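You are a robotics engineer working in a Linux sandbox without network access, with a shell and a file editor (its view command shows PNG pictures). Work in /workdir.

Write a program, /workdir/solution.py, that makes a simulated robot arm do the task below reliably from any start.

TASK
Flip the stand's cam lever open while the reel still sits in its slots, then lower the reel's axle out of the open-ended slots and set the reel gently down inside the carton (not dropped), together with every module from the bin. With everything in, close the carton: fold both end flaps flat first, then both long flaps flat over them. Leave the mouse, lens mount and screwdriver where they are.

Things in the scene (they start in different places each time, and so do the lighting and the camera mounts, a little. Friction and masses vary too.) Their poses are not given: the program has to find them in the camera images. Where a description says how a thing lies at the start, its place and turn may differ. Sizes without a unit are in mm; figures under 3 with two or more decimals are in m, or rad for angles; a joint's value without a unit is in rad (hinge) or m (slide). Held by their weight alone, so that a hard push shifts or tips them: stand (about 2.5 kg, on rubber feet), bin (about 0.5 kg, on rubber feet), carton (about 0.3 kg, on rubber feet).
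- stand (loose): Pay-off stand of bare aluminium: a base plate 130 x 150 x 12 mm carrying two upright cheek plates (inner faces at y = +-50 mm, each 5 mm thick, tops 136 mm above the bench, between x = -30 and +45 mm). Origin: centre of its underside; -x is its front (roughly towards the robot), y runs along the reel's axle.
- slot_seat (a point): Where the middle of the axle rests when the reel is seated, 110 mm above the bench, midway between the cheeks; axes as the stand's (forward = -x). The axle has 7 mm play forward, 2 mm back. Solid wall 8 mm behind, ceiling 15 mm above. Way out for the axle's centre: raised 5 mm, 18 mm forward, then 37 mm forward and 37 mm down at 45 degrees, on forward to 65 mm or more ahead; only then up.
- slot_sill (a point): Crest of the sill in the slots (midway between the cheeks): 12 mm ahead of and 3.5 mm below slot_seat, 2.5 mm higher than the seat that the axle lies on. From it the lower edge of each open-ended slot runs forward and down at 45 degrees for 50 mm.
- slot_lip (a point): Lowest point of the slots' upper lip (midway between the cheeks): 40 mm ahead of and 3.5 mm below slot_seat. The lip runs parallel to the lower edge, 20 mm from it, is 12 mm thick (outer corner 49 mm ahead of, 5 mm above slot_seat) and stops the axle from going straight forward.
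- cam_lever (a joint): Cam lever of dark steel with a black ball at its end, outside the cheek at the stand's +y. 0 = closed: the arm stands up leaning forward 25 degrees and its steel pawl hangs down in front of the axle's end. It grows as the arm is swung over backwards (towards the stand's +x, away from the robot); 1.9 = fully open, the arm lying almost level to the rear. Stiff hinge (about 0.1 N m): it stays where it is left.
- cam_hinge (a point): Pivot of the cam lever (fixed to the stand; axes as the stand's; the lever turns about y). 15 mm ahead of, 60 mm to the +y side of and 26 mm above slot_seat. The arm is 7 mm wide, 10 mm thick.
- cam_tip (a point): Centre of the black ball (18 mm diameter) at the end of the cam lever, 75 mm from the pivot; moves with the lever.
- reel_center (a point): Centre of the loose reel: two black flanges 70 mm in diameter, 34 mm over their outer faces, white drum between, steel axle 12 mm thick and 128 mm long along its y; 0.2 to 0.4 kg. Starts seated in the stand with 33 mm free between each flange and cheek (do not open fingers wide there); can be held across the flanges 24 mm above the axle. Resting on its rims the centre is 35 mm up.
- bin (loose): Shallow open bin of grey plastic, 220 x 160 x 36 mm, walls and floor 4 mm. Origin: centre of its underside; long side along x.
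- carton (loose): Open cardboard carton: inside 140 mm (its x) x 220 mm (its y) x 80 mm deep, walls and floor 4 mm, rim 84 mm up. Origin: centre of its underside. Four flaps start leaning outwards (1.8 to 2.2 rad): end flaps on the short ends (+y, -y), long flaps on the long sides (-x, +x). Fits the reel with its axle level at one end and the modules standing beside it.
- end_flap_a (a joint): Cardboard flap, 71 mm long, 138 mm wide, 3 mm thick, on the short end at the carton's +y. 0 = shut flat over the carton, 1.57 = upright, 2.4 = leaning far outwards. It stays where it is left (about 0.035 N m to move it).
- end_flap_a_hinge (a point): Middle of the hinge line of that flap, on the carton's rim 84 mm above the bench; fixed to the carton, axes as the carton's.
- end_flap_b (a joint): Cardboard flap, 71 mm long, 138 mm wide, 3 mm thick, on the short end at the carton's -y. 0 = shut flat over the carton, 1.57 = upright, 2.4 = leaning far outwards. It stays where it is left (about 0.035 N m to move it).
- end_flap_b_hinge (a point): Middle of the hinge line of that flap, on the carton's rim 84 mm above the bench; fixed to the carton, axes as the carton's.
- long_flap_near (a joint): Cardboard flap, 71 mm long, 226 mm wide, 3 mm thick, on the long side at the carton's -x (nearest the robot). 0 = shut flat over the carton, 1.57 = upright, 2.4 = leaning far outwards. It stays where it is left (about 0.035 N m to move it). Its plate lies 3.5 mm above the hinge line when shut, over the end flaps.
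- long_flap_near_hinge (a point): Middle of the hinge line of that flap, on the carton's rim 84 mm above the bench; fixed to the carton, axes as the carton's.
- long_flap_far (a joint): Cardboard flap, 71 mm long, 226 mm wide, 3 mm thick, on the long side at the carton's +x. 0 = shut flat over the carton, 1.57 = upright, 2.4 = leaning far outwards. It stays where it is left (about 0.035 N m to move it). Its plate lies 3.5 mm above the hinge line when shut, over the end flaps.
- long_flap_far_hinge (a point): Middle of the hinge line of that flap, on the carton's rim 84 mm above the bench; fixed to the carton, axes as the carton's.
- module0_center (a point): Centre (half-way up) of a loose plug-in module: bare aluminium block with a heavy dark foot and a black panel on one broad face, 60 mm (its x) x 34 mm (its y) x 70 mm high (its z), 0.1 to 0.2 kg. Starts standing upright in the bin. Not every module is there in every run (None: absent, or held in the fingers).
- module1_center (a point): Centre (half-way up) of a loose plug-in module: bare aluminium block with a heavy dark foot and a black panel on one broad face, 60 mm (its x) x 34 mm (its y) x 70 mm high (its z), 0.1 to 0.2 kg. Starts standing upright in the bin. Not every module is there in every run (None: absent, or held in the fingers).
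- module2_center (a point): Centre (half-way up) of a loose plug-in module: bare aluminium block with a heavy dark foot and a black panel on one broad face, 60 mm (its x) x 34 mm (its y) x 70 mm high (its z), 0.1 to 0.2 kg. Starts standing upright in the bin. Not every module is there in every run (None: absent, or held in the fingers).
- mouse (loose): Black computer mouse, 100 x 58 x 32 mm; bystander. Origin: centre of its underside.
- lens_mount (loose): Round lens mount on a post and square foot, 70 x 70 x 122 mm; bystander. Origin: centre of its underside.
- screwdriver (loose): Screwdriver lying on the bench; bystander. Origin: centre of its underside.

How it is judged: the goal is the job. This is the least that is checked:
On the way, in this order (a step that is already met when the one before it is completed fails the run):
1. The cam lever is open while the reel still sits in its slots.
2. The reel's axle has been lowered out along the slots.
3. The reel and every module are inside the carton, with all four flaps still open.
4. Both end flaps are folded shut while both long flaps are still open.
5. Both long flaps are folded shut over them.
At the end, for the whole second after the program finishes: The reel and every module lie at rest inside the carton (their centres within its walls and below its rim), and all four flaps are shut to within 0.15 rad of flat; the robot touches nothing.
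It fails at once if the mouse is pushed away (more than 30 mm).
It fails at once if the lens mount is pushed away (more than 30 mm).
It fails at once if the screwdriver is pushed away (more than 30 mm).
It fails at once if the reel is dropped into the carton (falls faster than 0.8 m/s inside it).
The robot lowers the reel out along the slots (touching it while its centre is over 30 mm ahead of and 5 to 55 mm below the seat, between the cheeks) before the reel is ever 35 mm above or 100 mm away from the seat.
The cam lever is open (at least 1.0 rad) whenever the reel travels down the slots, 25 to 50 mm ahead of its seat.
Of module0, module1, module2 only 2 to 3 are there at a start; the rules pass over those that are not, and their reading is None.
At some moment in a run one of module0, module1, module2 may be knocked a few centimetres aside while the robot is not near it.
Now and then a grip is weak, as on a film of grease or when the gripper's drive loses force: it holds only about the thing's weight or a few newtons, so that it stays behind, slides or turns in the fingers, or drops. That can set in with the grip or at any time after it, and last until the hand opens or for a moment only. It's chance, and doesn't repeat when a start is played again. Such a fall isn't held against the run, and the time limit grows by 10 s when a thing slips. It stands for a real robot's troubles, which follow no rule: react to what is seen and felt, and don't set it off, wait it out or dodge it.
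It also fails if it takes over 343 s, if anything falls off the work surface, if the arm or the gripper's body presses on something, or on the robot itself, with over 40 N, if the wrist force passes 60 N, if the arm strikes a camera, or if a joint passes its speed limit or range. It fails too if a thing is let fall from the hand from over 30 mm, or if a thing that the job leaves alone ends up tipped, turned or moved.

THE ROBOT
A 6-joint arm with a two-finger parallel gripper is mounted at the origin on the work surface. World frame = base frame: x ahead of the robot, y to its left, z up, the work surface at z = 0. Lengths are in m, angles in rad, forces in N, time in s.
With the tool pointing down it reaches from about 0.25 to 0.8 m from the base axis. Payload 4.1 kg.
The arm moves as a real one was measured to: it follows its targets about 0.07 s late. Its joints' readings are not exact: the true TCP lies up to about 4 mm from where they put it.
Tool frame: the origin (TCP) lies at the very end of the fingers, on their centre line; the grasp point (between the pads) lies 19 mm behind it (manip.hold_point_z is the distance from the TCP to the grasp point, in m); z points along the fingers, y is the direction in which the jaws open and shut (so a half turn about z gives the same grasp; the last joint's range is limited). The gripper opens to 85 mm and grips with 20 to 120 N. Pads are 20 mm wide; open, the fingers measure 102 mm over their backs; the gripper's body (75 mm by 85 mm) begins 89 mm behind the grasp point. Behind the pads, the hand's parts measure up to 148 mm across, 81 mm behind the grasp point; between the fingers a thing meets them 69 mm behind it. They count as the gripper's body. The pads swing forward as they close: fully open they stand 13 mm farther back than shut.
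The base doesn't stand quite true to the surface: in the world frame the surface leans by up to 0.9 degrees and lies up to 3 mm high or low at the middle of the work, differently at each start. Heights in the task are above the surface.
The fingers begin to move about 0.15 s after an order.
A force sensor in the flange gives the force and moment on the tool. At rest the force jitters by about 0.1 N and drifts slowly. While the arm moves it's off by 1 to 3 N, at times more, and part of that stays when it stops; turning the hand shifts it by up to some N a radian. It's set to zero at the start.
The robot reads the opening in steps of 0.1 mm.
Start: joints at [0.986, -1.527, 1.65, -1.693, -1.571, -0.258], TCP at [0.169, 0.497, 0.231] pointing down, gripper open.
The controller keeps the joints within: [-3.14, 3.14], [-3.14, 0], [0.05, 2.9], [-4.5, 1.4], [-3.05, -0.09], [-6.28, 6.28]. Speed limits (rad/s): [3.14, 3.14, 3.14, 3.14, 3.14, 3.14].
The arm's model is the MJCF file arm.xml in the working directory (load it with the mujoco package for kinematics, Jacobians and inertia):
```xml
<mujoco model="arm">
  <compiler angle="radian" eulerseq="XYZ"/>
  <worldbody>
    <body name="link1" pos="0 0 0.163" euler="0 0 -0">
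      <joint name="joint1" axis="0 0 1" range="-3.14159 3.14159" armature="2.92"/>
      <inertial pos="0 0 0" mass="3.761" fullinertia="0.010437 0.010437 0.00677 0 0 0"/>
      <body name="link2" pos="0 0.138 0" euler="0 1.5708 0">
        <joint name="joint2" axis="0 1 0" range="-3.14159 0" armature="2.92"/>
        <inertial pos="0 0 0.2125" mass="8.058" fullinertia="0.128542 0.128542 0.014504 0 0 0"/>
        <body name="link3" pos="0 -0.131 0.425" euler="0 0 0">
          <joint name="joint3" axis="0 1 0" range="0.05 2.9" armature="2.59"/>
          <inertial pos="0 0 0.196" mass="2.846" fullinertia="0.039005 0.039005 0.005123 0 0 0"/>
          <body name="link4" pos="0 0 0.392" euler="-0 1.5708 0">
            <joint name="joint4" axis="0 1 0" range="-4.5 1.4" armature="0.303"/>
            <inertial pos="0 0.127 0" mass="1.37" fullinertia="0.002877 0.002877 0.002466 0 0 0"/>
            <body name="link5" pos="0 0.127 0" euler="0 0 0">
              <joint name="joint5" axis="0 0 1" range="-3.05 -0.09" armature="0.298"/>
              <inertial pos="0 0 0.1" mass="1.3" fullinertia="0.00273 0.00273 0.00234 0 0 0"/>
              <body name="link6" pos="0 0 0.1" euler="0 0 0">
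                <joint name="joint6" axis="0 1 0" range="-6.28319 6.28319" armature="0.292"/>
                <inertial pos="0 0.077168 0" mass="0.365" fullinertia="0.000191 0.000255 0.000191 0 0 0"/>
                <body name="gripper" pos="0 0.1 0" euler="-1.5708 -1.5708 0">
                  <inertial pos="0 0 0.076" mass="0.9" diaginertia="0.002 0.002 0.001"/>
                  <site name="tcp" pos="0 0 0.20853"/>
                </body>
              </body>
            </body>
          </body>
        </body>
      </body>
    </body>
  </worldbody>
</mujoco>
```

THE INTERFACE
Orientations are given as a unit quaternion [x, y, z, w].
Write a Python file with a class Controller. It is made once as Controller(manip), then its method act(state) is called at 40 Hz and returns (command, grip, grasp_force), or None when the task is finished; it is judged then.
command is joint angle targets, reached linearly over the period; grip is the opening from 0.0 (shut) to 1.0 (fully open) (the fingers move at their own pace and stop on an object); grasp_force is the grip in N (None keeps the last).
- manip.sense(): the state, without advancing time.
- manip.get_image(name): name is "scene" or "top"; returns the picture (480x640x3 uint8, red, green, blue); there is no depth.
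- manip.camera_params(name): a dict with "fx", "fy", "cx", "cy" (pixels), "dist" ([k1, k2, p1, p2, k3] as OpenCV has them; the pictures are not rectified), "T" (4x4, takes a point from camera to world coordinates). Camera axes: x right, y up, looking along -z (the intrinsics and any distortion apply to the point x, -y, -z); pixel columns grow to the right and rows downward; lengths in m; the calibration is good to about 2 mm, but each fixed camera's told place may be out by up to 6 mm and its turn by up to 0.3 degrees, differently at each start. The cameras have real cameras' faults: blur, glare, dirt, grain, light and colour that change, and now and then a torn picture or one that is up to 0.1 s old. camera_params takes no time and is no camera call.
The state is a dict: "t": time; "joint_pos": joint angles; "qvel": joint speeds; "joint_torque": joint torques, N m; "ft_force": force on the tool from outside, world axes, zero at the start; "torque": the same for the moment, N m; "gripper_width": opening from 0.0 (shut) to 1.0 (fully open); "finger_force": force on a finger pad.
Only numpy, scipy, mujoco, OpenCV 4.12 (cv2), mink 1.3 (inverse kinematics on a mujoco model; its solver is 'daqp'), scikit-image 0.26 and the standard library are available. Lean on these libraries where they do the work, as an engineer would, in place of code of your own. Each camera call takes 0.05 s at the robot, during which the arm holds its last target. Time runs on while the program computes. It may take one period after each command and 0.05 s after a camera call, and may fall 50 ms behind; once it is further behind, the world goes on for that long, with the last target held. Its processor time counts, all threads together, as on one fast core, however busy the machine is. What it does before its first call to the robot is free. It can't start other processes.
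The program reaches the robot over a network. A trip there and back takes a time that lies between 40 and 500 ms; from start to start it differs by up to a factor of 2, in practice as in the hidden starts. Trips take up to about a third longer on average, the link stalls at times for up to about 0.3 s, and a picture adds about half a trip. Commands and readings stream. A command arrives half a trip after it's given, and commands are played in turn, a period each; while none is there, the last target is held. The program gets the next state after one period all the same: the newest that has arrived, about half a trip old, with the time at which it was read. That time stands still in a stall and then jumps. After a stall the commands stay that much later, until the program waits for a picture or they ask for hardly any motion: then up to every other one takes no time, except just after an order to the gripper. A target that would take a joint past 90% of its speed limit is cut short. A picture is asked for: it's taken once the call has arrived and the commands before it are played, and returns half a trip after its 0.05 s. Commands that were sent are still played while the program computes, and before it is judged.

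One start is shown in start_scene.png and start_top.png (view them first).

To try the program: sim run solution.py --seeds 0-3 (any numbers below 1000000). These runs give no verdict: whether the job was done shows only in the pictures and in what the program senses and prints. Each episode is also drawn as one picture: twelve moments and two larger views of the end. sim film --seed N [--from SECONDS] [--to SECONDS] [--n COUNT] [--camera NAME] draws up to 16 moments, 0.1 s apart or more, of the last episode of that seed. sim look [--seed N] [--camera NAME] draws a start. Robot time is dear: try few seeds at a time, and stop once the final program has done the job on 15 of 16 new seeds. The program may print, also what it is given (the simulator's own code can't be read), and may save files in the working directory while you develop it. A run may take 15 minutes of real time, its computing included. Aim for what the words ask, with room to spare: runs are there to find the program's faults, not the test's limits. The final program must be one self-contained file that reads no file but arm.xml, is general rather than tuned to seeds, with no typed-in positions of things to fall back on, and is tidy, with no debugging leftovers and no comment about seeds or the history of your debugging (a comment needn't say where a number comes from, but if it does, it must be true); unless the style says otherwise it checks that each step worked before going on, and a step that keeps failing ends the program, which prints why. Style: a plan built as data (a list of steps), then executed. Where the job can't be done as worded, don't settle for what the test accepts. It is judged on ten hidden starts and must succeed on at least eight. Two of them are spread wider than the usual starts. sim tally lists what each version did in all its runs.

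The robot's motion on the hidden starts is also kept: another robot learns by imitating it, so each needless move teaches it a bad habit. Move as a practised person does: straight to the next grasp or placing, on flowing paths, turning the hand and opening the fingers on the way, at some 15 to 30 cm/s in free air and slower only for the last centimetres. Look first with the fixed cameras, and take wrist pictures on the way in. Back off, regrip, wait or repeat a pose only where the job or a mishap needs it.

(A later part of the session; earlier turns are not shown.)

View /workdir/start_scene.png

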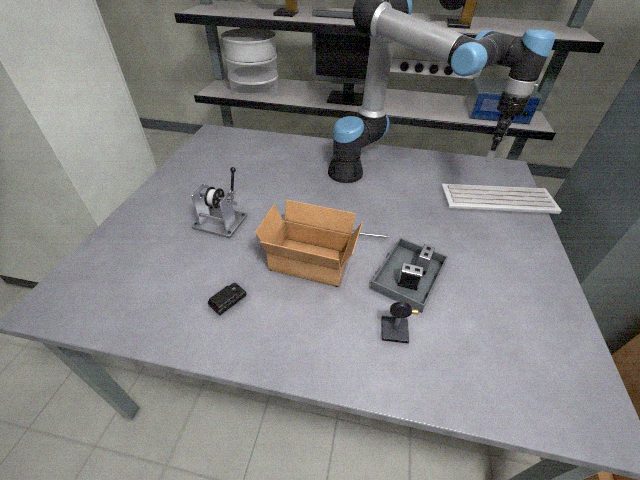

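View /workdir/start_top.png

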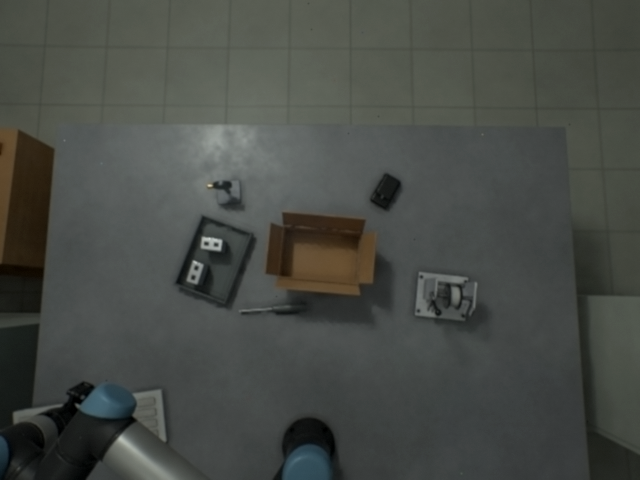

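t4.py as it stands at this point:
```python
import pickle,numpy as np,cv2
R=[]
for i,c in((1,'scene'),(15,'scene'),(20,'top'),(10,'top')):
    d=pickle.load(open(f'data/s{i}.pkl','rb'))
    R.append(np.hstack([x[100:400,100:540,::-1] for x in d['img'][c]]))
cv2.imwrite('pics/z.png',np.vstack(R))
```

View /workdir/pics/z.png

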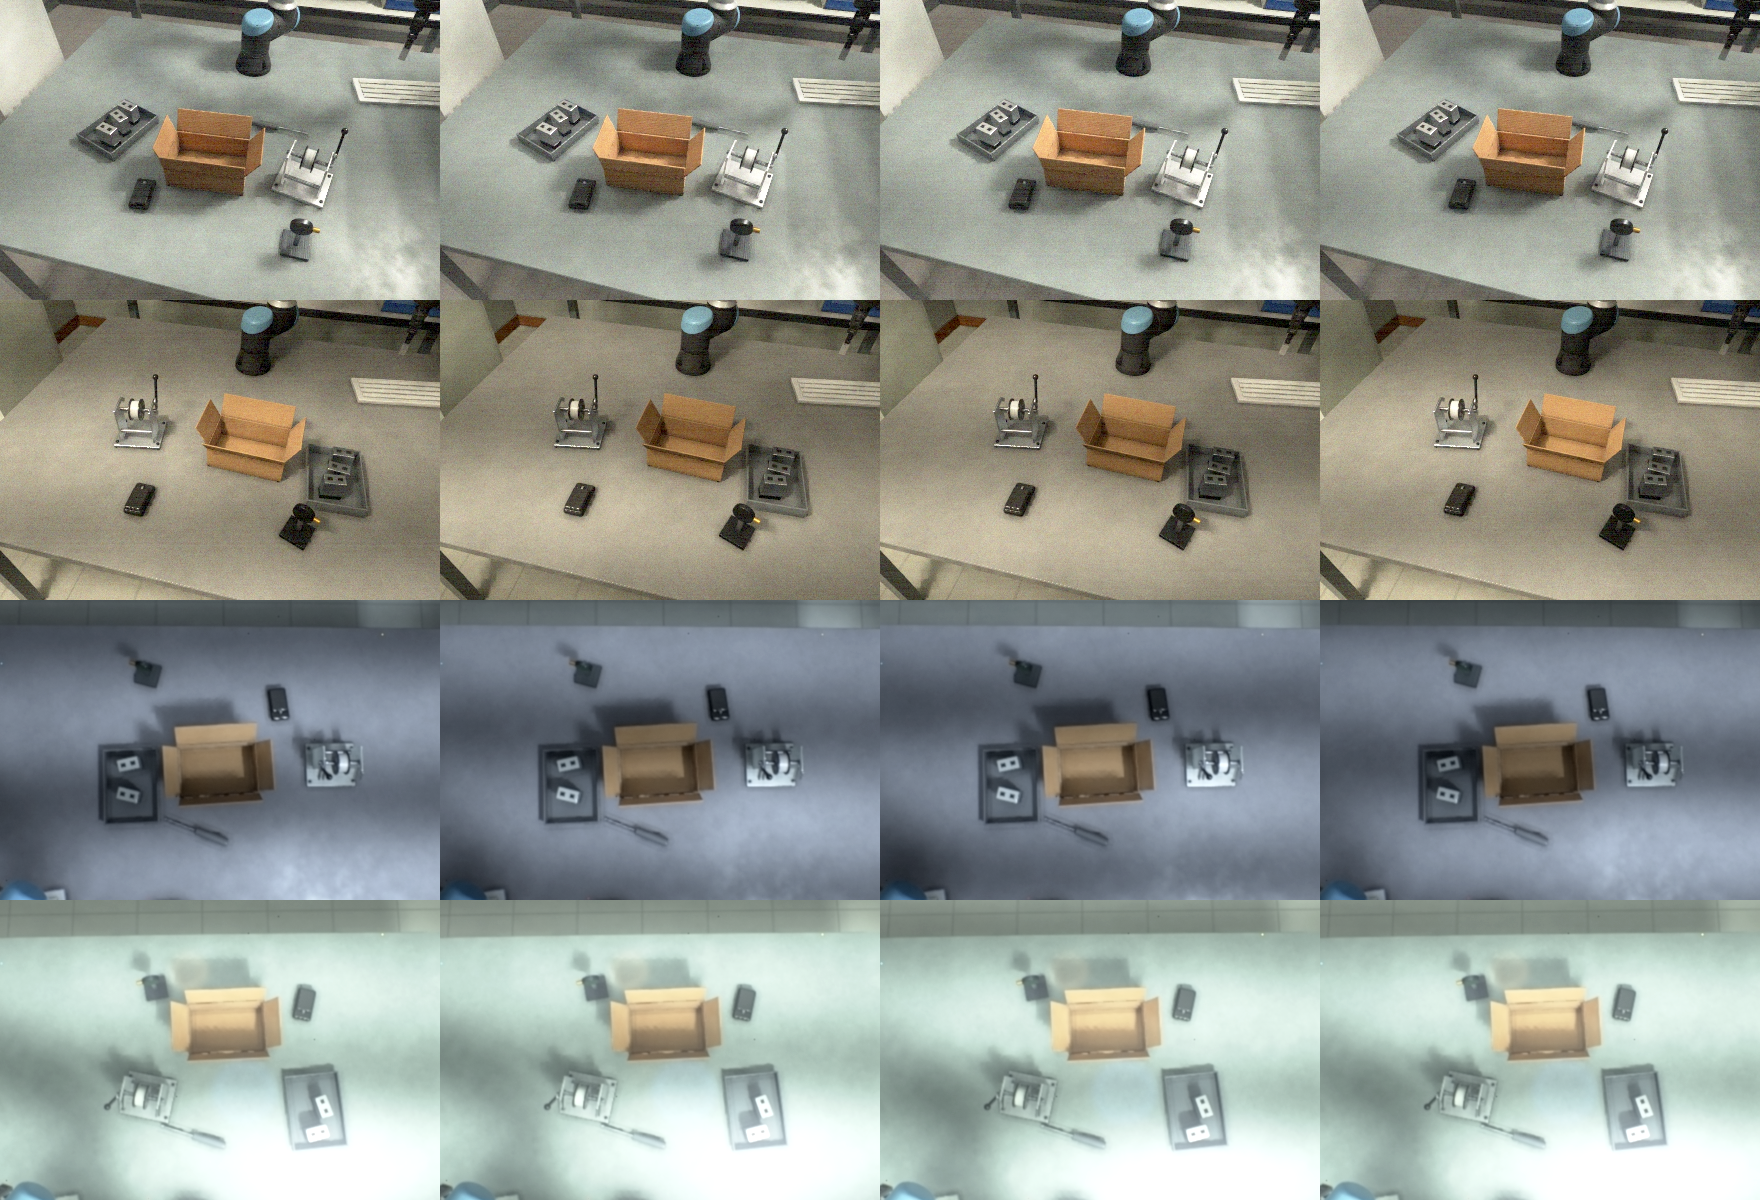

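```bash
cd /workdir; cat > p1.py <<'E'
"""Packs the reel and the modules into the carton and folds the carton shut.

Things are found by fitting edge models to the two fixed cameras' pictures. All planning is done
in the bench frame (z = 0 on the work surface); a pose is (x, y, z, yaw). PLAN lists the steps.
"""
from dataclasses import dataclass, field, replace

import cv2
import mink
import mujoco
import numpy as np
from scipy.ndimage import gaussian_filter1d
from scipy.optimize import least_squares
from scipy.spatial.transform import Rotation
from skimage.feature import peak_local_max

cv2.setNumThreads(1)

MM = 0.001
DT = 0.025
AREA = (0.15, 0.90, -0.65, 0.65)  # x and y range that is searched for things


class Failure(Exception):
    """A step did not work; the message says why."""


# ---------------------------------------------------------------- geometry

def mm(*values):
    return np.array(values, float) * MM


def span(reach, step):
    """Values from -reach to reach, zero among them."""
    n = int(round(reach / step))
    return np.arange(-n, n + 1) * step


def wrap(angle, period=2 * np.pi):
    return (angle + period / 2) % period - period / 2


def frame(origin=(0, 0, 0), turn=(0, 0, 0)):
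    T = np.eye(4)
    T[:3, :3], T[:3, 3] = cv2.Rodrigues(np.array(turn, float))[0], origin
    return T


def pose_frame(pose):
    return frame(pose[:3], (0, 0, pose[3]))


def apply(T, points):
    return points @ T[:3, :3].T + T[:3, 3]


def offset(pose, point, turn=0.0):
    """The pose of a point that is given in the frame of `pose`."""
    return np.append(apply(pose_frame(pose), np.asarray(point)), pose[3] + turn)


def relative(pose, other):
    """`other` as seen from the frame of `pose`."""
    return np.append(apply(np.linalg.inv(pose_frame(pose)), other[:3]), other[3] - pose[3])


@dataclass
class Shape:
    """Edge samples for finding a thing in pictures, and boxes for occlusion and clearance.

    An edge row is: point (3), tangent (3), radius, polarity. The edge is seen `radius` to the
    right of the point; polarity is +1 if that side is the brighter, -1 if the darker, else 0.
    """
    edges: np.ndarray = field(default_factory=lambda: np.zeros((0, 8)))
    frames: np.ndarray = field(default_factory=lambda: np.zeros((0, 4, 4)))
    halves: np.ndarray = field(default_factory=lambda: np.zeros((0, 3)))

    def __add__(self, other):
        return Shape(np.concatenate([self.edges, other.edges]),
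                     np.concatenate([self.frames, other.frames]),
                     np.concatenate([self.halves, other.halves]))

    def moved(self, T):
        e = self.edges
        return Shape(np.hstack([apply(T, e[:, :3]), e[:, 3:6] @ T[:3, :3].T, e[:, 6:]]),
                     T @ self.frames, self.halves)

    def at(self, pose):
        return self.moved(pose_frame(pose))

    def local(self, points):
        """Points in the frame of each box: (box, point, 3)."""
        return (points[None] - self.frames[:, None, :3, 3]) @ self.frames[:, :3, :3]

    def distance(self, points):
        """Signed distance from each point to the nearest box."""
        d = np.abs(self.local(points)) - self.halves[:, None]
        outside = np.linalg.norm(np.maximum(d, 0), axis=2)
        return (outside + np.minimum(d.max(2), 0)).min(0, initial=1.0)

    def hides(self, points, eye):
        """Whether a box lies between each point and the eye."""
        start = self.local(points)
        ray = self.local(eye[None]) - start + 1e-9
        half = np.maximum(self.halves[:, None] - MM, 0.3 * MM)
        a, b = (-half - start) / ray, (half - start) / ray
        enter, leave = np.minimum(a, b).max(2), np.maximum(a, b).min(2)
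        return ((enter < leave) & (leave > 0.004)).any(0)


def join(shapes):
    return sum(shapes, Shape())


# The shape builders take millimetres. `tone` is +1 for a dark part, -1 for a bright one.

def line(a, b, tone=0, radius=0, step=10):
    a, b = np.array(a, float), np.array(b, float)
    length = np.linalg.norm(b - a)
    n = max(1, round(length / step))
    points = a + np.outer((np.arange(n) + 0.5) / n, b - a)
    return Shape(np.hstack([points * MM, np.tile([*(b - a) / length, radius * MM, tone], (n, 1))]))


def chain(points, tone=0, step=10):
    return join(line(a, b, tone, step=step) for a, b in zip(points, points[1:]))


def rectangle(x, y, z, hx, hy, tone=0, step=10):
    turns = ((1, 1), (-1, 1), (-1, -1), (1, -1), (1, 1))
    return chain([(x + i * hx, y + j * hy, z) for i, j in turns], tone, step)


def rod(a, b, radius, tone=0, step=10):
    return line(a, b, tone, radius, step) + line(b, a, tone, radius, step)


def ball(centre, radius, tone, count):
    turns = np.arange(count) * np.pi / count
    ways = np.column_stack([np.cos(turns), np.sin(turns), 0 * turns])
    return join(rod(centre - way, centre + way, radius, tone) for way in ways)


def box(centre, half):
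    return Shape(frames=frame(mm(*centre))[None], halves=mm(*half)[None])


def tray(hx, hy, height):
    """An open box with 4 mm walls; hx and hy are its outer half sizes."""
    shape = rectangle(0, 0, 0, hx, hy, step=14) + rectangle(0, 0, height, hx - 2, hy - 2, step=14)
    shape += rectangle(0, 0, 4, hx - 4, hy - 4, step=20)
    for s in (-1, 1):
        shape += box((s * (hx - 2), 0, height / 2), (2, hy, height / 2))
        shape += box((0, s * (hy - 2), height / 2), (hx, 2, height / 2))
        shape += join(line((s * hx, t * hy, 0), (s * hx, t * hy, height)) for t in (-1, 1))
    return shape


# ---------------------------------------------------------------- the things

def make_stand():
    shape = box((0, 0, 6), (65, 75, 6)) + rectangle(0, 0, 12, 65, 75)
    for s in (-1, 1):
        y = s * 52.5
        shape += box((7.5, y, 74), (37.5, 2.5, 62)) + box((-40, y, 65), (10, 2.5, 53))
        shape += rod((-30, y, 136), (45, y, 136), 2.5, -1) + line((45, y, 12), (45, y, 136), step=16)
        shape += join(ball(np.array([x, s * 64, 13]), 4.5, 1, 2) for x in (-52, 52))
    return shape


def make_reel():
    """About its centre, axle along y."""
    shape = box((0, 0, 0), (6, 64, 6))
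    shape += join(box((0, 0, 0), (32, 17, 13)).moved(frame(turn=(0, k * np.pi / 4, 0))) for k in range(4))
    turns = np.linspace(0, 2 * np.pi, 21)
    for s in (-1, 1):
        rim = [(34 * np.cos(a), s * 15.5, 34 * np.sin(a)) for a in turns]
        shape += join(rod(a, b, 2, 1) for a, b in zip(rim, rim[1:]))
        shape += rod((0, s * 22, 0), (0, s * 48, 0), 6)
    return shape


def make_module():
    """Standing upright, about the middle of its underside."""
    shape = box((0, 0, 35), (30, 17, 35)) + rectangle(0, 0, 70, 30, 17, -1, 6)
    shape += join(rectangle(x, 0, 70, 6, 5, 1, 6) for x in (-13, 13))
    return shape + join(line((x, y, 12), (x, y, 70), step=14) for x in (-30, 30) for y in (-17, 17))


@dataclass(frozen=True)
class Flap:
    name: str
    heading: float  # the way from its hinge to the carton's middle, in the carton's frame
    reach: float    # from the carton's middle to its hinge, mm
    half: float     # half its width, mm
    lift: float     # height of its plate above the hinge when shut, mm

    def hinge(self, carton):
        """Pose of the hinge's middle, x pointing into the carton."""
        return offset(offset(carton, (0, 0, 0), self.heading), mm(-self.reach, 0, 84))

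    def plate(self):
        h, z = self.half, self.lift
        return box((35.5, 0, z), (35.5, h, 1.5)) + chain([(0, h, z), (71, h, z), (71, -h, z), (0, -h, z)])

    def swing(self, carton, angle):
        return pose_frame(self.hinge(carton)) @ frame(turn=(0, -angle, 0))


FLAPS = (Flap("end flap a", -np.pi / 2, 112, 69, 0), Flap("end flap b", np.pi / 2, 112, 69, 0),
         Flap("near long flap", 0, 72, 113, 3.5), Flap("far long flap", np.pi, 72, 113, 3.5))
PLATES = tuple(flap.plate() for flap in FLAPS)
CARTON, BIN, STAND, REEL, MODULE = tray(74, 114, 84), tray(110, 80, 36), make_stand(), make_reel(), make_module()
LEVER = (rod((0, 0, 12), (0, 0, 64), 4.5, 1, 6) + ball(np.array([0, 0, 75]), 9, 1, 6)
         + box((0, 0, 33), (3.5, 5, 33)) + box((0, 0, 75), (7, 7, 7)))
SEAT = mm(0, 0, 110)
PIVOT = SEAT + mm(-15, 60, 26)
LEVER_LEAN = np.radians(25)


def carton_shape(pose, angles):
    return CARTON.at(pose) + join(p.moved(f.swing(pose, a)) for f, p, a in zip(FLAPS, PLATES, angles))


def lever_shape(stand, angle):
    return LEVER.moved(pose_frame(stand) @ frame(PIVOT, (0, angle - LEVER_LEAN, 0)))


def loaded_stand(pose):
    return STAND.at(pose) + lever_shape(pose, 0) + REEL.at(offset(pose, SEAT))


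# ---------------------------------------------------------------- pictures

class Camera:
    def __init__(self, params):
        self.focal = np.array([params["fx"], params["fy"]])
        self.centre = np.array([params["cx"], params["cy"]])
        self.dist = params["dist"]
        self.T = np.array(params["T"])

    @property
    def eye(self):
        return self.T[:3, 3]

    def project(self, points, T=None):
        T = self.T if T is None else T
        q = (points - T[:3, 3]) @ T[:3, :3]
        x, y = -q[..., 0] / q[..., 2], q[..., 1] / q[..., 2]
        k1, k2, p1, p2, k3 = self.dist
        r2 = x * x + y * y
        gain = 1 + r2 * (k1 + r2 * (k2 + r2 * k3)) + 2 * (p1 * y + p2 * x)
        return np.stack([x * gain + p2 * r2, y * gain + p1 * r2], -1) * self.focal + self.centre


def sample(image, pixels):
    return cv2.remap(image, pixels.astype(np.float32), None, cv2.INTER_LINEAR, borderMode=cv2.BORDER_REPLICATE)


def plane_grid(area, z, step):
    x, y = np.meshgrid(np.arange(area[0], area[1], step), np.arange(area[2], area[3], step), indexing="ij")
    return np.dstack([x, y, np.full_like(x, z)])


class View:
    """One picture, with the brightness, colour and gradient maps that the searches use."""

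    def __init__(self, camera, image):
        self.camera = camera
        rgb = image.astype(np.float32) + 12
        self.light = cv2.GaussianBlur(np.log(cv2.cvtColor(rgb, cv2.COLOR_RGB2GRAY)), (0, 0), 0.6)
        self.warmth = cv2.GaussianBlur(np.log(rgb[..., 0] / rgb[..., 2]), (0, 0), 1.0)
        lx, ly, wx, wy = (cv2.Sobel(channel, -1, dx, 1 - dx, scale=0.125)
                          for channel in (self.light, self.warmth) for dx in (1, 0))
        self.gradient = cv2.merge([lx, ly, wx, wy])
        power = lx * lx + ly * ly + wx * wx + wy * wy + 0.05 ** 2
        root = np.sqrt(power)
        # Contrast-normalised gradient, and its direction at twice the angle (blind to polarity).
        self.fine = cv2.merge([lx / root, ly / root, (lx * lx - ly * ly + wx * wx - wy * wy) / power,
                               2 * (lx * ly + wx * wy) / power])

    def outline(self, shape):
        """Where the shape's edge samples lie in space when seen from here."""
        e = shape.edges
        side = np.cross(e[:, 3:6], self.camera.eye - e[:, :3])
        return e[:, :3] + side * (e[:, 6] / np.linalg.norm(side, axis=1))[:, None]

    def visible(self, shape, others):
        """Index, place in space and picture normal of the edge samples that are not hidden."""
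        points = self.outline(shape)
        index = np.flatnonzero(~(shape + others).hides(points, self.camera.eye))
        points = points[index]
        along = self.camera.project(points + MM * shape.edges[index, 3:6]) - self.camera.project(points)
        along /= np.linalg.norm(along, axis=1, keepdims=True)
        return index, points, np.column_stack([-along[:, 1], along[:, 0]])

    def support(self, shape, shifts, others):
        """Summed edge evidence for the shape at each shift, and the number of samples seen."""
        index, points, normal = self.visible(shape, others)
        if not len(index):
            return np.zeros(len(shifts)), 0
        tone, (nx, ny) = shape.edges[index, 7], normal.T
        blind = tone == 0
        weights = np.column_stack([tone * nx, tone * ny, blind * (nx * nx - ny * ny), blind * 2 * nx * ny])
        found = sample(self.fine, self.camera.project(points + shifts[:, None]))
        return found.reshape(len(shifts), -1) @ weights.ravel(), len(index)

    def match(self, shape, others, reach):
        """The nearest strong picture edge across each visible sample, within `reach` pixels."""
        index, points, normal = self.visible(shape, others)
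        pixels = self.camera.project(points)
        if not len(index):
            return index, pixels, normal, np.zeros(0)
        steps = span(reach, 0.25)
        g = sample(self.gradient, pixels[:, None] + steps[:, None] * normal[:, None])
        light, warmth = ((g[..., k:k + 2] * normal[:, None]).sum(2) for k in (0, 2))
        tone = shape.edges[index, 7:]
        strength = gaussian_filter1d(np.where(tone == 0, np.hypot(light, warmth), tone * light), 1.5, axis=1)
        inner = strength[:, 1:-1]
        peaks = np.where((inner >= strength[:, :-2]) & (inner > strength[:, 2:]), np.maximum(inner, 0), 0)
        best = (peaks * np.exp(-(steps[1:-1] / reach) ** 2)).argmax(1)
        peak = peaks[np.arange(len(best)), best]
        return index, pixels + steps[1:-1][best, None] * normal, normal, peak / (peak + 0.04)

    def rectified(self, image, grid):
        return sample(image, self.camera.project(grid))


NOTHING = Shape()


def evidence(views, shape, others=NOTHING, shifts=np.zeros((1, 3))):
    """Mean edge evidence (at most 1) for the shape at each shift."""
    sums, counts = zip(*(view.support(shape, shifts, others) for view in views))
    return sum(sums) / (sum(counts) + 10)


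def search(views, make, pose, reach, step, turns, others=NOTHING):
    """The best pose on a grid about `pose`, and its evidence. `make` turns a pose into a shape."""
    shifts = np.array([(x, y, 0) for x in span(reach, step) for y in span(reach, step)])
    scores = np.array([evidence(views, make(pose + (0, 0, 0, turn)), others, shifts) for turn in turns])
    i, j = np.unravel_index(scores.argmax(), scores.shape)
    return pose + (*shifts[j], turns[i]), scores[i, j]


def refine(views, make, values, spread, others=NOTHING, reaches=(2.5, 1.5)):
    """Fits the values from which `make` builds a shape to the picture edges.

    `spread` says how far each value may be off beforehand; zero keeps it fixed.
    """
    values, moves = np.array(values, float), np.diag(spread)[np.flatnonzero(spread)]
    total = np.zeros(len(moves))
    for reach in reaches:
        shape, nudged = make(values), [make(values + 0.01 * move) for move in moves]
        rows, misses = [np.eye(len(moves)) * 0.3], [-total * 0.3]
        for view in views:
            index, found, normal, weight = view.match(shape, others, reach)
            now, *moved = (((view.camera.project(view.outline(s)[index]) - found) * normal).sum(1) * weight
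                           for s in (shape, *nudged))
            rows.append((np.array(moved) - now).T / 0.01)
            misses.append(-now)
        A, b = np.vstack(rows), np.concatenate(misses)
        step = least_squares(lambda x: A @ x - b, 0 * total, lambda x: A.copy(), loss="soft_l1",
                             f_scale=0.4, xtol=1e-3, ftol=1e-4).x
        total += step
        values += step @ moves
    return values


ON_BENCH = (0.01, 0.01, 0, 0.1)


def locate(views, make, pose, reach, turn, others=NOTHING):
    """Search and fit near a pose; returns the pose and its evidence."""
    pose, _ = search(views, make, pose, reach, 2.5 * MM, span(turn, 0.05), others)
    pose = refine(views, make, pose, ON_BENCH, others)
    return pose, evidence(views, make(pose), others)[0]


# ---------------------------------------------------------------- finding the things

def flap_angles(views, pose, angles, choices, others=NOTHING):
    """The best of the choices for each flap's angle."""
    angles = list(angles)
    for i, (flap, plate) in enumerate(zip(FLAPS, PLATES)):
        rest = others + CARTON.at(pose)
        scores = [evidence(views, plate.moved(flap.swing(pose, a)), rest)[0] for a in choices]
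        angles[i] = choices[np.argmax(scores)]
    return np.array(angles)


def fit_carton(views, pose, angles, others=NOTHING):
    values = refine(views, lambda v: carton_shape(v[:4], v[4:]), [*pose, *angles],
                    (*ON_BENCH, 0.1, 0.1, 0.1, 0.1), others)
    return values[:4], values[4:]


def guess_carton(top):
    """Rough pose of the largest cardboard-coloured patch."""
    step = 4 * MM
    grid = plane_grid(AREA, 0.12, step)
    warmth = top.rectified(top.warmth, grid)
    warmth = warmth - np.median(warmth)
    mask = cv2.morphologyEx(np.uint8(warmth > 0.35 * np.percentile(warmth, 97)), cv2.MORPH_OPEN, np.ones((3, 3)))
    patches = cv2.findContours(mask, cv2.RETR_EXTERNAL, cv2.CHAIN_APPROX_NONE)[0]
    if not patches:
        raise Failure("the carton is not in view")
    patch = max(patches, key=cv2.contourArea)
    m = cv2.moments(patch)
    yaw = -0.5 * np.arctan2(2 * m["mu11"], m["mu20"] - m["mu02"])
    return np.array([*grid[round(m["m01"] / m["m00"]), round(m["m10"] / m["m00"]), :2], 0, yaw])


def find_carton(views):
    pose, angles = guess_carton(views[0]), np.full(4, 2.0)
    pose, _ = search(views[:1], lambda p: carton_shape(p, angles), pose, 24 * MM, 4 * MM, span(0.2, 0.05))
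    poses = []
    for view in views:
        near, _ = search([view], lambda p: carton_shape(p, angles), pose, 15 * MM, 2.5 * MM, span(0.03, 0.03))
        own = flap_angles([view], near, angles, np.arange(1.7, 2.32, 0.06))
        poses.append(fit_carton([view], near, own)[0])
    return poses


def find_stand(views):
    """Per view, the stand's pose: spots its dark ball and arm and its bright drum, then fits it."""
    step = 4 * MM
    marks = {204: [(-47, 60, -2)], 172: [(-32, 60, -1)],
             132: [(0, 0, 1), (12, 0, 1), (0, 17, -0.7), (0, -17, -0.7)]}
    spots = [np.tanh(4 * (cv2.GaussianBlur(v.light, (0, 0), 1.5) - cv2.GaussianBlur(v.light, (0, 0), 4))) for v in views]
    layers = {z: sum(v.rectified(s, plane_grid(AREA, z * MM, step)) for v, s in zip(views, spots)) for z in marks}
    yaws, scores = span(1.2, 0.1), []
    for yaw in yaws:
        R = frame(turn=(0, 0, yaw))[:2, :2]
        scores.append(sum(weight * np.roll(layers[z], -np.rint(R @ mm(x, y) / step).astype(int), (0, 1))
                          for z in marks for x, y, weight in marks[z]))
    scores, grid, fits = np.array(scores), plane_grid(AREA, 0, step), []
    for i, j in peak_local_max(scores.max(0), 4, num_peaks=5):
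        pose = np.append(grid[i, j], yaws[scores[:, i, j].argmax()])
        fits.append([search([v], loaded_stand, pose, 12 * MM, 3 * MM, span(0.21, 0.07)) for v in views])
    best = max(fits, key=lambda fit: sum(score for _, score in fit))
    if sum(score for _, score in best) < 0.3:
        raise Failure("the stand with the reel is not in view")
    return [locate([v], loaded_stand, pose, 2.5 * MM, 0.05)[0] for v, (pose, _) in zip(views, best)]


def module_top_templates(step):
    """A module's bright top with its two dark sockets on a darker ground, at a range of turns."""
    x, y = np.meshgrid(span(38, 1), span(38, 1), indexing="ij")
    size = 2 * int(38 * MM / step) + 1
    for yaw in np.arange(18) * np.pi / 18:
        u, v = np.abs(x * np.cos(yaw) + y * np.sin(yaw)), np.abs(y * np.cos(yaw) - x * np.sin(yaw))
        top, socket, ground = (u <= 30) & (v <= 17), (np.abs(u - 13) <= 6) & (v <= 5), (u <= 35) & (v <= 22)
        inner = (u <= 27) & (v <= 14)
        picture = (top & ~socket) / (top & ~socket).sum() - 0.5 * socket / socket.sum() - 0.5 * (ground & ~top) / (ground & ~top).sum()
        yield yaw, cv2.resize(np.float32(picture), (size, size), interpolation=cv2.INTER_AREA) * (77 / size) ** 2


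TOP_STEP = 3 * MM
MODULE_TOPS = list(module_top_templates(TOP_STEP))


def find_upright(views, area, floor=4 * MM, others=NOTHING, count=6):
    """Candidates for upright modules: for each, a (pose, evidence) per view."""
    grid = plane_grid(area, floor + 70 * MM, TOP_STEP)
    scores = 0
    for view in views:
        picture = view.rectified(view.light, grid)
        detail = np.tanh(4 * (picture - cv2.GaussianBlur(picture, (0, 0), 3)))
        scores = scores + np.array([cv2.dilate(cv2.filter2D(detail, -1, t), np.ones((3, 3))) for _, t in MODULE_TOPS])
    found = []
    for i, j in peak_local_max(cv2.blur(scores.max(0), (3, 3)), 8, num_peaks=count, exclude_border=False):
        pose = np.array([*grid[i, j, :2], floor, MODULE_TOPS[scores[:, i, j].argmax()][0]])
        found.append([locate([v], MODULE.at, pose, 10 * MM, 0.1, others) for v in views])
    return found
E
cat > dev.py <<'E'
import pickle,numpy as np,cv2,time
def load(S,i,k=0):
    d=pickle.load(open(f'data/s{i}.pkl','rb'))
    vs=[S.View(S.Camera(d['cam'][c]),d['img'][c][k]) for c in('top','scene')]
    for v,c in zip(vs,('top','scene')): v.img=d['img'][c][k]; v.avg=np.mean(d['img'][c],0)
    return vs
def draw(S,v,shape,centre,r=50,k=4,txt=''):
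    c=np.clip(v.camera.project(np.array(centre[:3])).astype(int),r,[640-r,480-r])
    im=v.img[c[1]-r:c[1]+r,c[0]-r:c[0]+r,::-1].astype(float); im=np.clip(im*255/np.percentile(im,99.5),0,255).astype('uint8')
    im=cv2.resize(im,None,fx=k,fy=k,interpolation=cv2.INTER_CUBIC)
    idx,P,n=v.visible(shape,S.NOTHING)
    for p,t in zip(v.camera.project(P),shape.edges[idx,7]):
        q=((p-c+r+.5)*k-.5); cv2.circle(im,tuple(np.rint(q).astype(int)),1,{0:(0,255,0),1:(0,0,255),-1:(255,0,0)}[int(t)],-1)
    cv2.putText(im,txt,(3,15),0,.5,(0,255,255),1)
    return im
def tile(L,n,f='pics/z.png'):
    L=L+[L[0]*0]*(-len(L)%n)
    cv2.imwrite(f,np.vstack([np.hstack(L[j:j+n]) for j in range(0,len(L),n)]))
E
cat > t5.py <<'E'
import p1 as S; from dev import *
np.set_printoptions(precision=1,suppress=True,linewidth=200)
L=[];R={}
u=[1e3,1e3,1e3,57.3]
for i in range(24):
    t=[time.process_time()];vs=load(S,i);t+=[time.process_time()]
    c=S.find_carton(vs);t+=[time.process_time()]
    s=S.find_stand(vs);t+=[time.process_time()]
    m=S.find_upright(vs,S.AREA);t+=[time.process_time()]
    print(i,'C',c[0]*u,(c[1]-c[0])*u,'S',s[0]*u,(s[1]-s[0])*u,np.round([S.evidence([v],S.loaded_stand(p))[0]*100 for v,p in zip(vs,s)]),np.diff(t)*1e3)
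    print('    ',*[f'{a[1]:.2f},{b[1]:.2f}'+str(((b[0]-a[0])*u)[[0,1,3]]) for a,b in m])
    R[i]=(c,s,m)
    if i<8: L+=[draw(S,v,S.loaded_stand(p),p+[0,0,.1,0],txt=str(i)) for v,p in zip(vs,s)]
tile(L,4); pickle.dump(R,open('data/R.pkl','wb'))
E
OMP_NUM_THREADS=1 OPENBLAS_NUM_THREADS=1 python t5.py
```

View /workdir/pics/z.png

```text
0 C [643.3  79.6   0.   -4.1] [ 6.  -8.2  0.  -0.2] S [ 585.8 -219.8    0.    10.9] [11.1 -5.8  0.   0.8] [56. 60.] [1960.8  203.8  383.  1628. ]
     0.61,0.68[  8.6 -10.    4.4] 0.67,0.63[ 7.7 -9.6  2.5] 0.65,0.65[  9.1 -10.3   3. ] 0.15,0.21[-2.6 11.1  1. ] 0.16,0.18[-6.  -3.9  1.7] 0.11,0.16[ -0.6 -14.6 -10. ]
1 C [599.9 -36.3   0.    3.9] [-14.2  -2.6   0.    0.3] S [581.6 247.    0.  -14. ] [-18.7  -0.8   0.    1.4] [49. 63.] [1860.8  203.2  270.7 1165.6]
     0.64,0.63[-12.2  -3.5  -0.6] 0.63,0.62[-11.9  -3.5  -1. ] 0.67,0.47[-13.1  -3.1  -1.7] 0.04,0.24[ 5.3 11.4  5. ] 0.11,0.27[-11.1  -1.8   5.3] 0.06,0.28[-13.    5.7  -7.5]
2 C [ 498.3 -120.7    0.     5.1] [2.6 6.9 0.  0.4] S [558.5 290.    0.  -11.3] [-9.2  1.3  0.   0.5] [52. 50.] [ 776.9  200.6  257.9 1256.4]
     0.67,0.60[ 3.9 12.5  0.3] 0.66,0.53[ 5.2 11.7 -1.9] 0.18,0.23[10.6  7.5  1.1] 0.37,0.24[-2.3 -7.4 -9.7] 0.21,0.17[ -0.2 -10.7   7.5] 0.03,0.13[ 2.8  1.6 -9. ]
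3 C [504.5 119.9   0.   -2.4] [ 8.9  2.6  0.  -0.1] S [ 520.7 -395.8    0.     1.9] [ 6.8  7.5  0.  -0.9] [52. 40.] [ 335.2  246.5  275.2 1189.4]
     0.68,0.62[ 7.   1.4 -1.7] 0.61,0.20[9.7 0.5 0.1] 0.05,-0.02[ 4.   6.9 12.1] 0.22,0.13[8.3 5.  6.2] 0.25,0.32[ 2.3 -7.6  9.6] 0.11,0.12[-10.7 -10.8   1. ]
4 C [590.9 134.9   0.    4.9] [-6.  -0.7  0.   0.6] S [480.6 431.3   0.  -12.3] [-8.   2.6  0.  -0.6] [48. 62.] [ 729.4  198.   269.  1142. ]
     0.69,0.65[-4.7 -6.7  0.9] 0.65,0.66[-3.6 -6.2 -0.3] 0.67,0.55[-5.8 -6.7  0.7] 0.17,0.19[ -2.3 -10.1   1.7] 0.07,0.06[6.9 1.9 4.9] 0.02,0.14[-6.1  6.8  3.4]
5 C [636.7  10.4   0.   -1.5] [ 3.5 -3.   0.   0.5] S [ 428.7 -262.1    0.    -6.8] [ 5.2 -4.2  0.   1.4] [56. 47.] [ 457.1  213.2  266.4 1192.2]
     0.62,0.69[-3.5 -1.8  2.4] 0.61,0.69[-4.2 -2.1  3.3] 0.63,0.55[-4.2 -2.9  3.6] 0.33,0.20[ 2.7 -2.  24.3] 0.08,0.07[  5.9  -7.7 -12.3] 0.14,0.27[-9.   2.9 12.7]
6 C [517.8 -27.4   0.    5.9] [-0.1  5.8  0.   0.2] S [ 577.  -335.2    0.    -6.7] [-1.9  4.   0.  -0. ] [56. 48.] [1862.5  253.6  271.1 1249.4]
     0.67,0.51[-5.9  6.3  0.9] 0.68,0.67[-6.6  5.3  4.5] 0.24,0.31[-3.1 -6.3  7. ] 0.08,0.10[ 5.3  3.1 -0.6] 0.07,0.16[13.2 17.   3.7] 0.06,0.12[7.8 8.5 4. ]
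7 C [616.7 -54.6   0.   -5. ] [ 3.3  0.3  0.  -0.1] S [580.5 212.6   0.   -5.1] [1.5 1.9 0.  1. ] [45. 65.] [ 882.   284.   403.9 1534.5]
     0.68,0.63[ 3.1  1.4 -1. ] 0.68,0.65[ 2.6  1.8 -1.2] 0.72,0.57[2.3 0.8 0.5] 0.15,0.12[-0.9  4.9 -2.6] 0.12,0.13[-0.7 -3.1  2.2] 0.38,0.38[-3.6  1.8 -2.4]
8 C [578.3 -90.3   0.   -3. ] [6.3 2.6 0.  0.1] S [481.8 245.4   0.    6.5] [10.3  0.7  0.  -1.4] [50. 54.] [ 339.2  285.1  386.1 1185.4]
     0.66,0.48[8.  3.5 2.2] 0.66,0.46[7.4 3.4 0.6] 0.20,0.16[-4.2 -0.9 -3.5] 0.20,0.13[-3.7  1.1  0. ] 0.03,0.16[11.1  6.7  3. ] 0.33,0.22[-11.7   3.9   3.6]
9 C [629.6 -15.4   0.   -2.1] [-6.5  0.2  0.  -0.3] S [ 406.2 -375.8    0.     6.8] [-7.9  0.5  0.  -0.5] [59. 43.] [ 688.   208.9  268.1 1131. ]
     0.63,0.69[-8.3  0.9 -1.7] 0.59,0.64[-8.8  0.7 -2.8] 0.24,0.26[-6.1 -5.4  1.6] 0.19,0.12[ 4.9 -7.9  0.1] 0.24,0.12[-8.4 -4.  11.1] 0.04,0.12[18.6 -1.9  7.9]
10 C [629.7 -19.1   0.    2.2] [ 4.6 -3.3  0.  -0.2] S [430.2 218.7   0.  -13.5] [ 8.6 -3.8  0.  -0. ] [43. 56.] [ 239.3  217.9  292.2 1168.7]
     0.54,0.72[ 6.6 -3.   2.8] 0.34,0.64[ 5.7 -4.5  6. ] 0.02,0.11[-7.9  7.2 12.2] 0.01,0.13[-3.5  0.2 -1. ] 0.16,0.27[  1.5   1.1 -13.7] 0.14,0.23[-9.  15.  10.5]
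11 C [556.8  19.9   0.   -3.9] [-1.9  5.1  0.  -0.1] S [540.1 295.7   0.  -11.9] [-2.9  5.3  0.   2.3] [43. 68.] [  74.5  286.1  372.6 1181.7]
     0.63,0.68[ 4.6  5.3 -1.1] 0.69,0.38[5.2 5.5 1.8] 0.37,0.33[-2.6  0.7  5.8] 0.14,0.08[-0.4 -8.6 11. ] 0.19,0.25[-3.4  4.2 12.6] 0.29,0.10[-15.   -1.3  -3.8]
12 C [624.7  28.3   0.   -0.6] [ 5.8 -3.5  0.   0.1] S [ 599.7 -322.7    0.    -7.9] [ 1.2 -1.3  0.  -1.4] [50. 46.] [ 336.3  201.3  255.9 1141. ]
     0.65,0.70[ 9.4 -6.2  1.8] 0.67,0.68[10.8 -5.3  2. ] 0.66,0.63[11.7 -5.4  2.4] 0.27,0.21[  7.7  -2.6 -12.1] 0.14,0.28[ 2.  -6.9 -2.4] 0.09,0.11[-4.1 -9.5 10.4]
13 C [564.1 129.9   0.   -0.1] [-5.3 -1.8  0.   0.1] S [ 483.5 -419.3    0.    -6.5] [-5.4 -0.1  0.   0.3] [56. 44.] [ 221.8  274.9  378.6 1119.3]
     0.61,0.69[-7.5 -4.3 -0.5] 0.67,0.62[-7.1 -3.   0.1] 0.68,0.26[-6.4 -4.1 -1.2] 0.13,0.26[ 3.7 -1.8  0.7] 0.17,0.30[-9.8 -7.2 -8.5] 0.07,-0.04[-4.8 -9.  -6.6]
14 C [571.1 -91.6   0.   -1.3] [3.9 0.2 0.  0.6] S [495.3 259.4   0.  -12.3] [ 2.2 -3.2  0.   0.7] [56. 51.] [ 494.   212.2  272.1 1128.9]
     0.65,0.62[10.7  6.5  1. ] 0.70,0.25[16.1  7.5  2.3] 0.13,0.22[3.3 5.7 2.6] 0.45,0.33[ 4.9 -7.2  4.7] 0.25,0.25[ 13.5 -11.    5. ] -0.04,0.13[14.1  5.9 -9.1]
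15 C [520.6  73.5   0.   -2.8] [-0.  -1.8  0.   0.1] S [ 505.8 -290.2    0.     8.9] [ 3.5 -0.7  0.  -1.1] [49. 42.] [ 261.2  220.8  263.2 1165.1]
     0.68,0.61[ 4.  -2.1  1.5] 0.67,0.61[ 4.9 -1.8  1.2] 0.69,0.28[ 6.9 -2.5  0.4] 0.15,0.12[ 5.4 10.4  4.9] 0.13,0.22[14.7  0.4  0.5] 0.21,0.22[-4.1 -0.7 -9.5]
16 C [584.8  84.9   0.    1.4] [10.9  8.9  0.   0.6] S [ 552.3 -426.     0.    -4. ] [ 5.6 13.4  0.  -0.5] [52. 50.] [  86.2  229.2  258.9 1117.4]
     0.60,0.54[9.7 8.1 1.9] 0.63,0.62[8.8 8.2 3.1] 0.04,0.30[-6.1  2.2 16.1] 0.27,0.23[-2.5 -0.8  5. ] 0.08,0.19[ 2.3 -3.2  6.7] 0.29,0.17[ 4.4 -5.3 -1.2]
17 C [561.6  57.3   0.    0.8] [ 8.4 -6.6  0.   0.4] S [391.2 246.5   0.   -3.6] [ 9.7 -7.2  0.   0.6] [52. 55.] [ 130.4  190.9  252.5 1116.8]
     0.22,0.56[-2.9  4.5  0.7] 0.18,0.62[-0.6  7.5  1.1] 0.69,0.37[18.1 -3.8 -1.1] 0.09,0.15[-0.2 -9.2 -2.3] 0.21,0.21[-3.7 11.6  1.1] 0.17,0.21[ 7.4  4.8 -4.6]
18 C [573.7  72.4   0.    2.9] [ 2.7  1.1  0.  -0.4] S [ 635.4 -206.5    0.   -11.2] [ 1.2  2.3  0.  -0.2] [51. 56.] [  70.9  199.7  259.  1138.5]
     0.68,0.71[2.8 0.8 2. ] 0.61,0.62[4.5 0.9 1.2] 0.14,0.31[-3.5 -2.5 12.8] 0.27,0.30[-0.5  4.3  2.4] 0.12,0.25[-1.9 -4.1  2.6] 0.12,0.25[ 7.   1.3 -0.9]
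19 C [ 600.  -100.9    0.    -0.7] [-5.6 -2.6  0.   0.2] S [ 540.8 -397.5    0.   -11.1] [-6.4 -4.9  0.   0.3] [54. 49.] [ 208.4  192.4  251.7 1113.6]
     0.67,0.53[-9.6 -2.4  2.8] 0.68,0.42[-9.8 -2.7  4. ] 0.12,0.18[ -5.7 -14.  -11.8] 0.27,0.23[ -9.   -4.6 -11.4] 0.28,0.19[-4.2  3.3  3.9] 0.17,0.10[ 12.5 -12.1  -6.4]
20 C [500.1 -25.3   0.    3.3] [-0.1  0.8  0.  -0.2] S [ 508.6 -371.3    0.    -6.7] [-0.9  1.8  0.   3.8] [28. 48.] [  49.6  206.1  256.4 1118.1]
     0.67,0.72[6.8 2.1 1.7] 0.64,0.64[4.7 1.9 2. ] 0.16,0.21[12.3  9.   3.2] 0.20,0.14[-8.   0.7  1.5] 0.17,0.21[-12.1  -0.6  -0.8] -0.04,0.06[-6.5 -7.5 10.9]
21 C [615.7  84.1   0.   -3. ] [-6.8 -5.5  0.  -0.2] S [610.2 344.7   0.  -12.5] [-8.  -5.5  0.   0.8] [51. 32.] [  77.9  199.9  274.6 1123.4]
     0.72,0.22[-10.8  -7.1   4.1] 0.69,0.21[-12.2  -8.8  -1.5] 0.14,0.22[-5.7  4.5 -1. ] 0.32,0.24[-2.9 -4.3  6.6] 0.26,0.16[-14.5  -6.4  -4.1] 0.29,0.22[-6.8  8.6 -0.1]
22 C [572.9 -24.3   0.   -1.1] [ 1.3  6.3  0.  -0.2] S [ 486.4 -276.5    0.     3.6] [-1.3  7.2  0.  -0.5] [50. 40.] [ 104.5  215.4  283.6 1174.4]
     0.65,0.64[-1.3  5.   3. ] 0.66,0.63[-1.6  5.3  2.2] 0.66,0.31[-0.5  6.3  1.6] -0.06,-0.03[-20.3  -5.7  -4.9] 0.08,0.16[ 8.2 -1.6  6.7] 0.05,-0.01[21.2 -5.4  2.3]
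23 C [563.5  43.4   0.    0.2] [-2.6  6.3  0.   0.1] S [530.6 283.    0.  -10.8] [-2.3  6.4  0.  -0.3] [53. 48.] [  54.4  204.2  285.9 1245.1]
     0.62,0.62[-4.8  5.3 -2.4] 0.64,0.71[-4.9  6.7  0.4] 0.62,0.37[-3.4  6.4  3.4] 0.23,0.23[3.2 6.1 8.7] 0.30,0.35[ 0.7 -5.5  2.2] 0.40,0.09[7.1 1.8 2.2]
```

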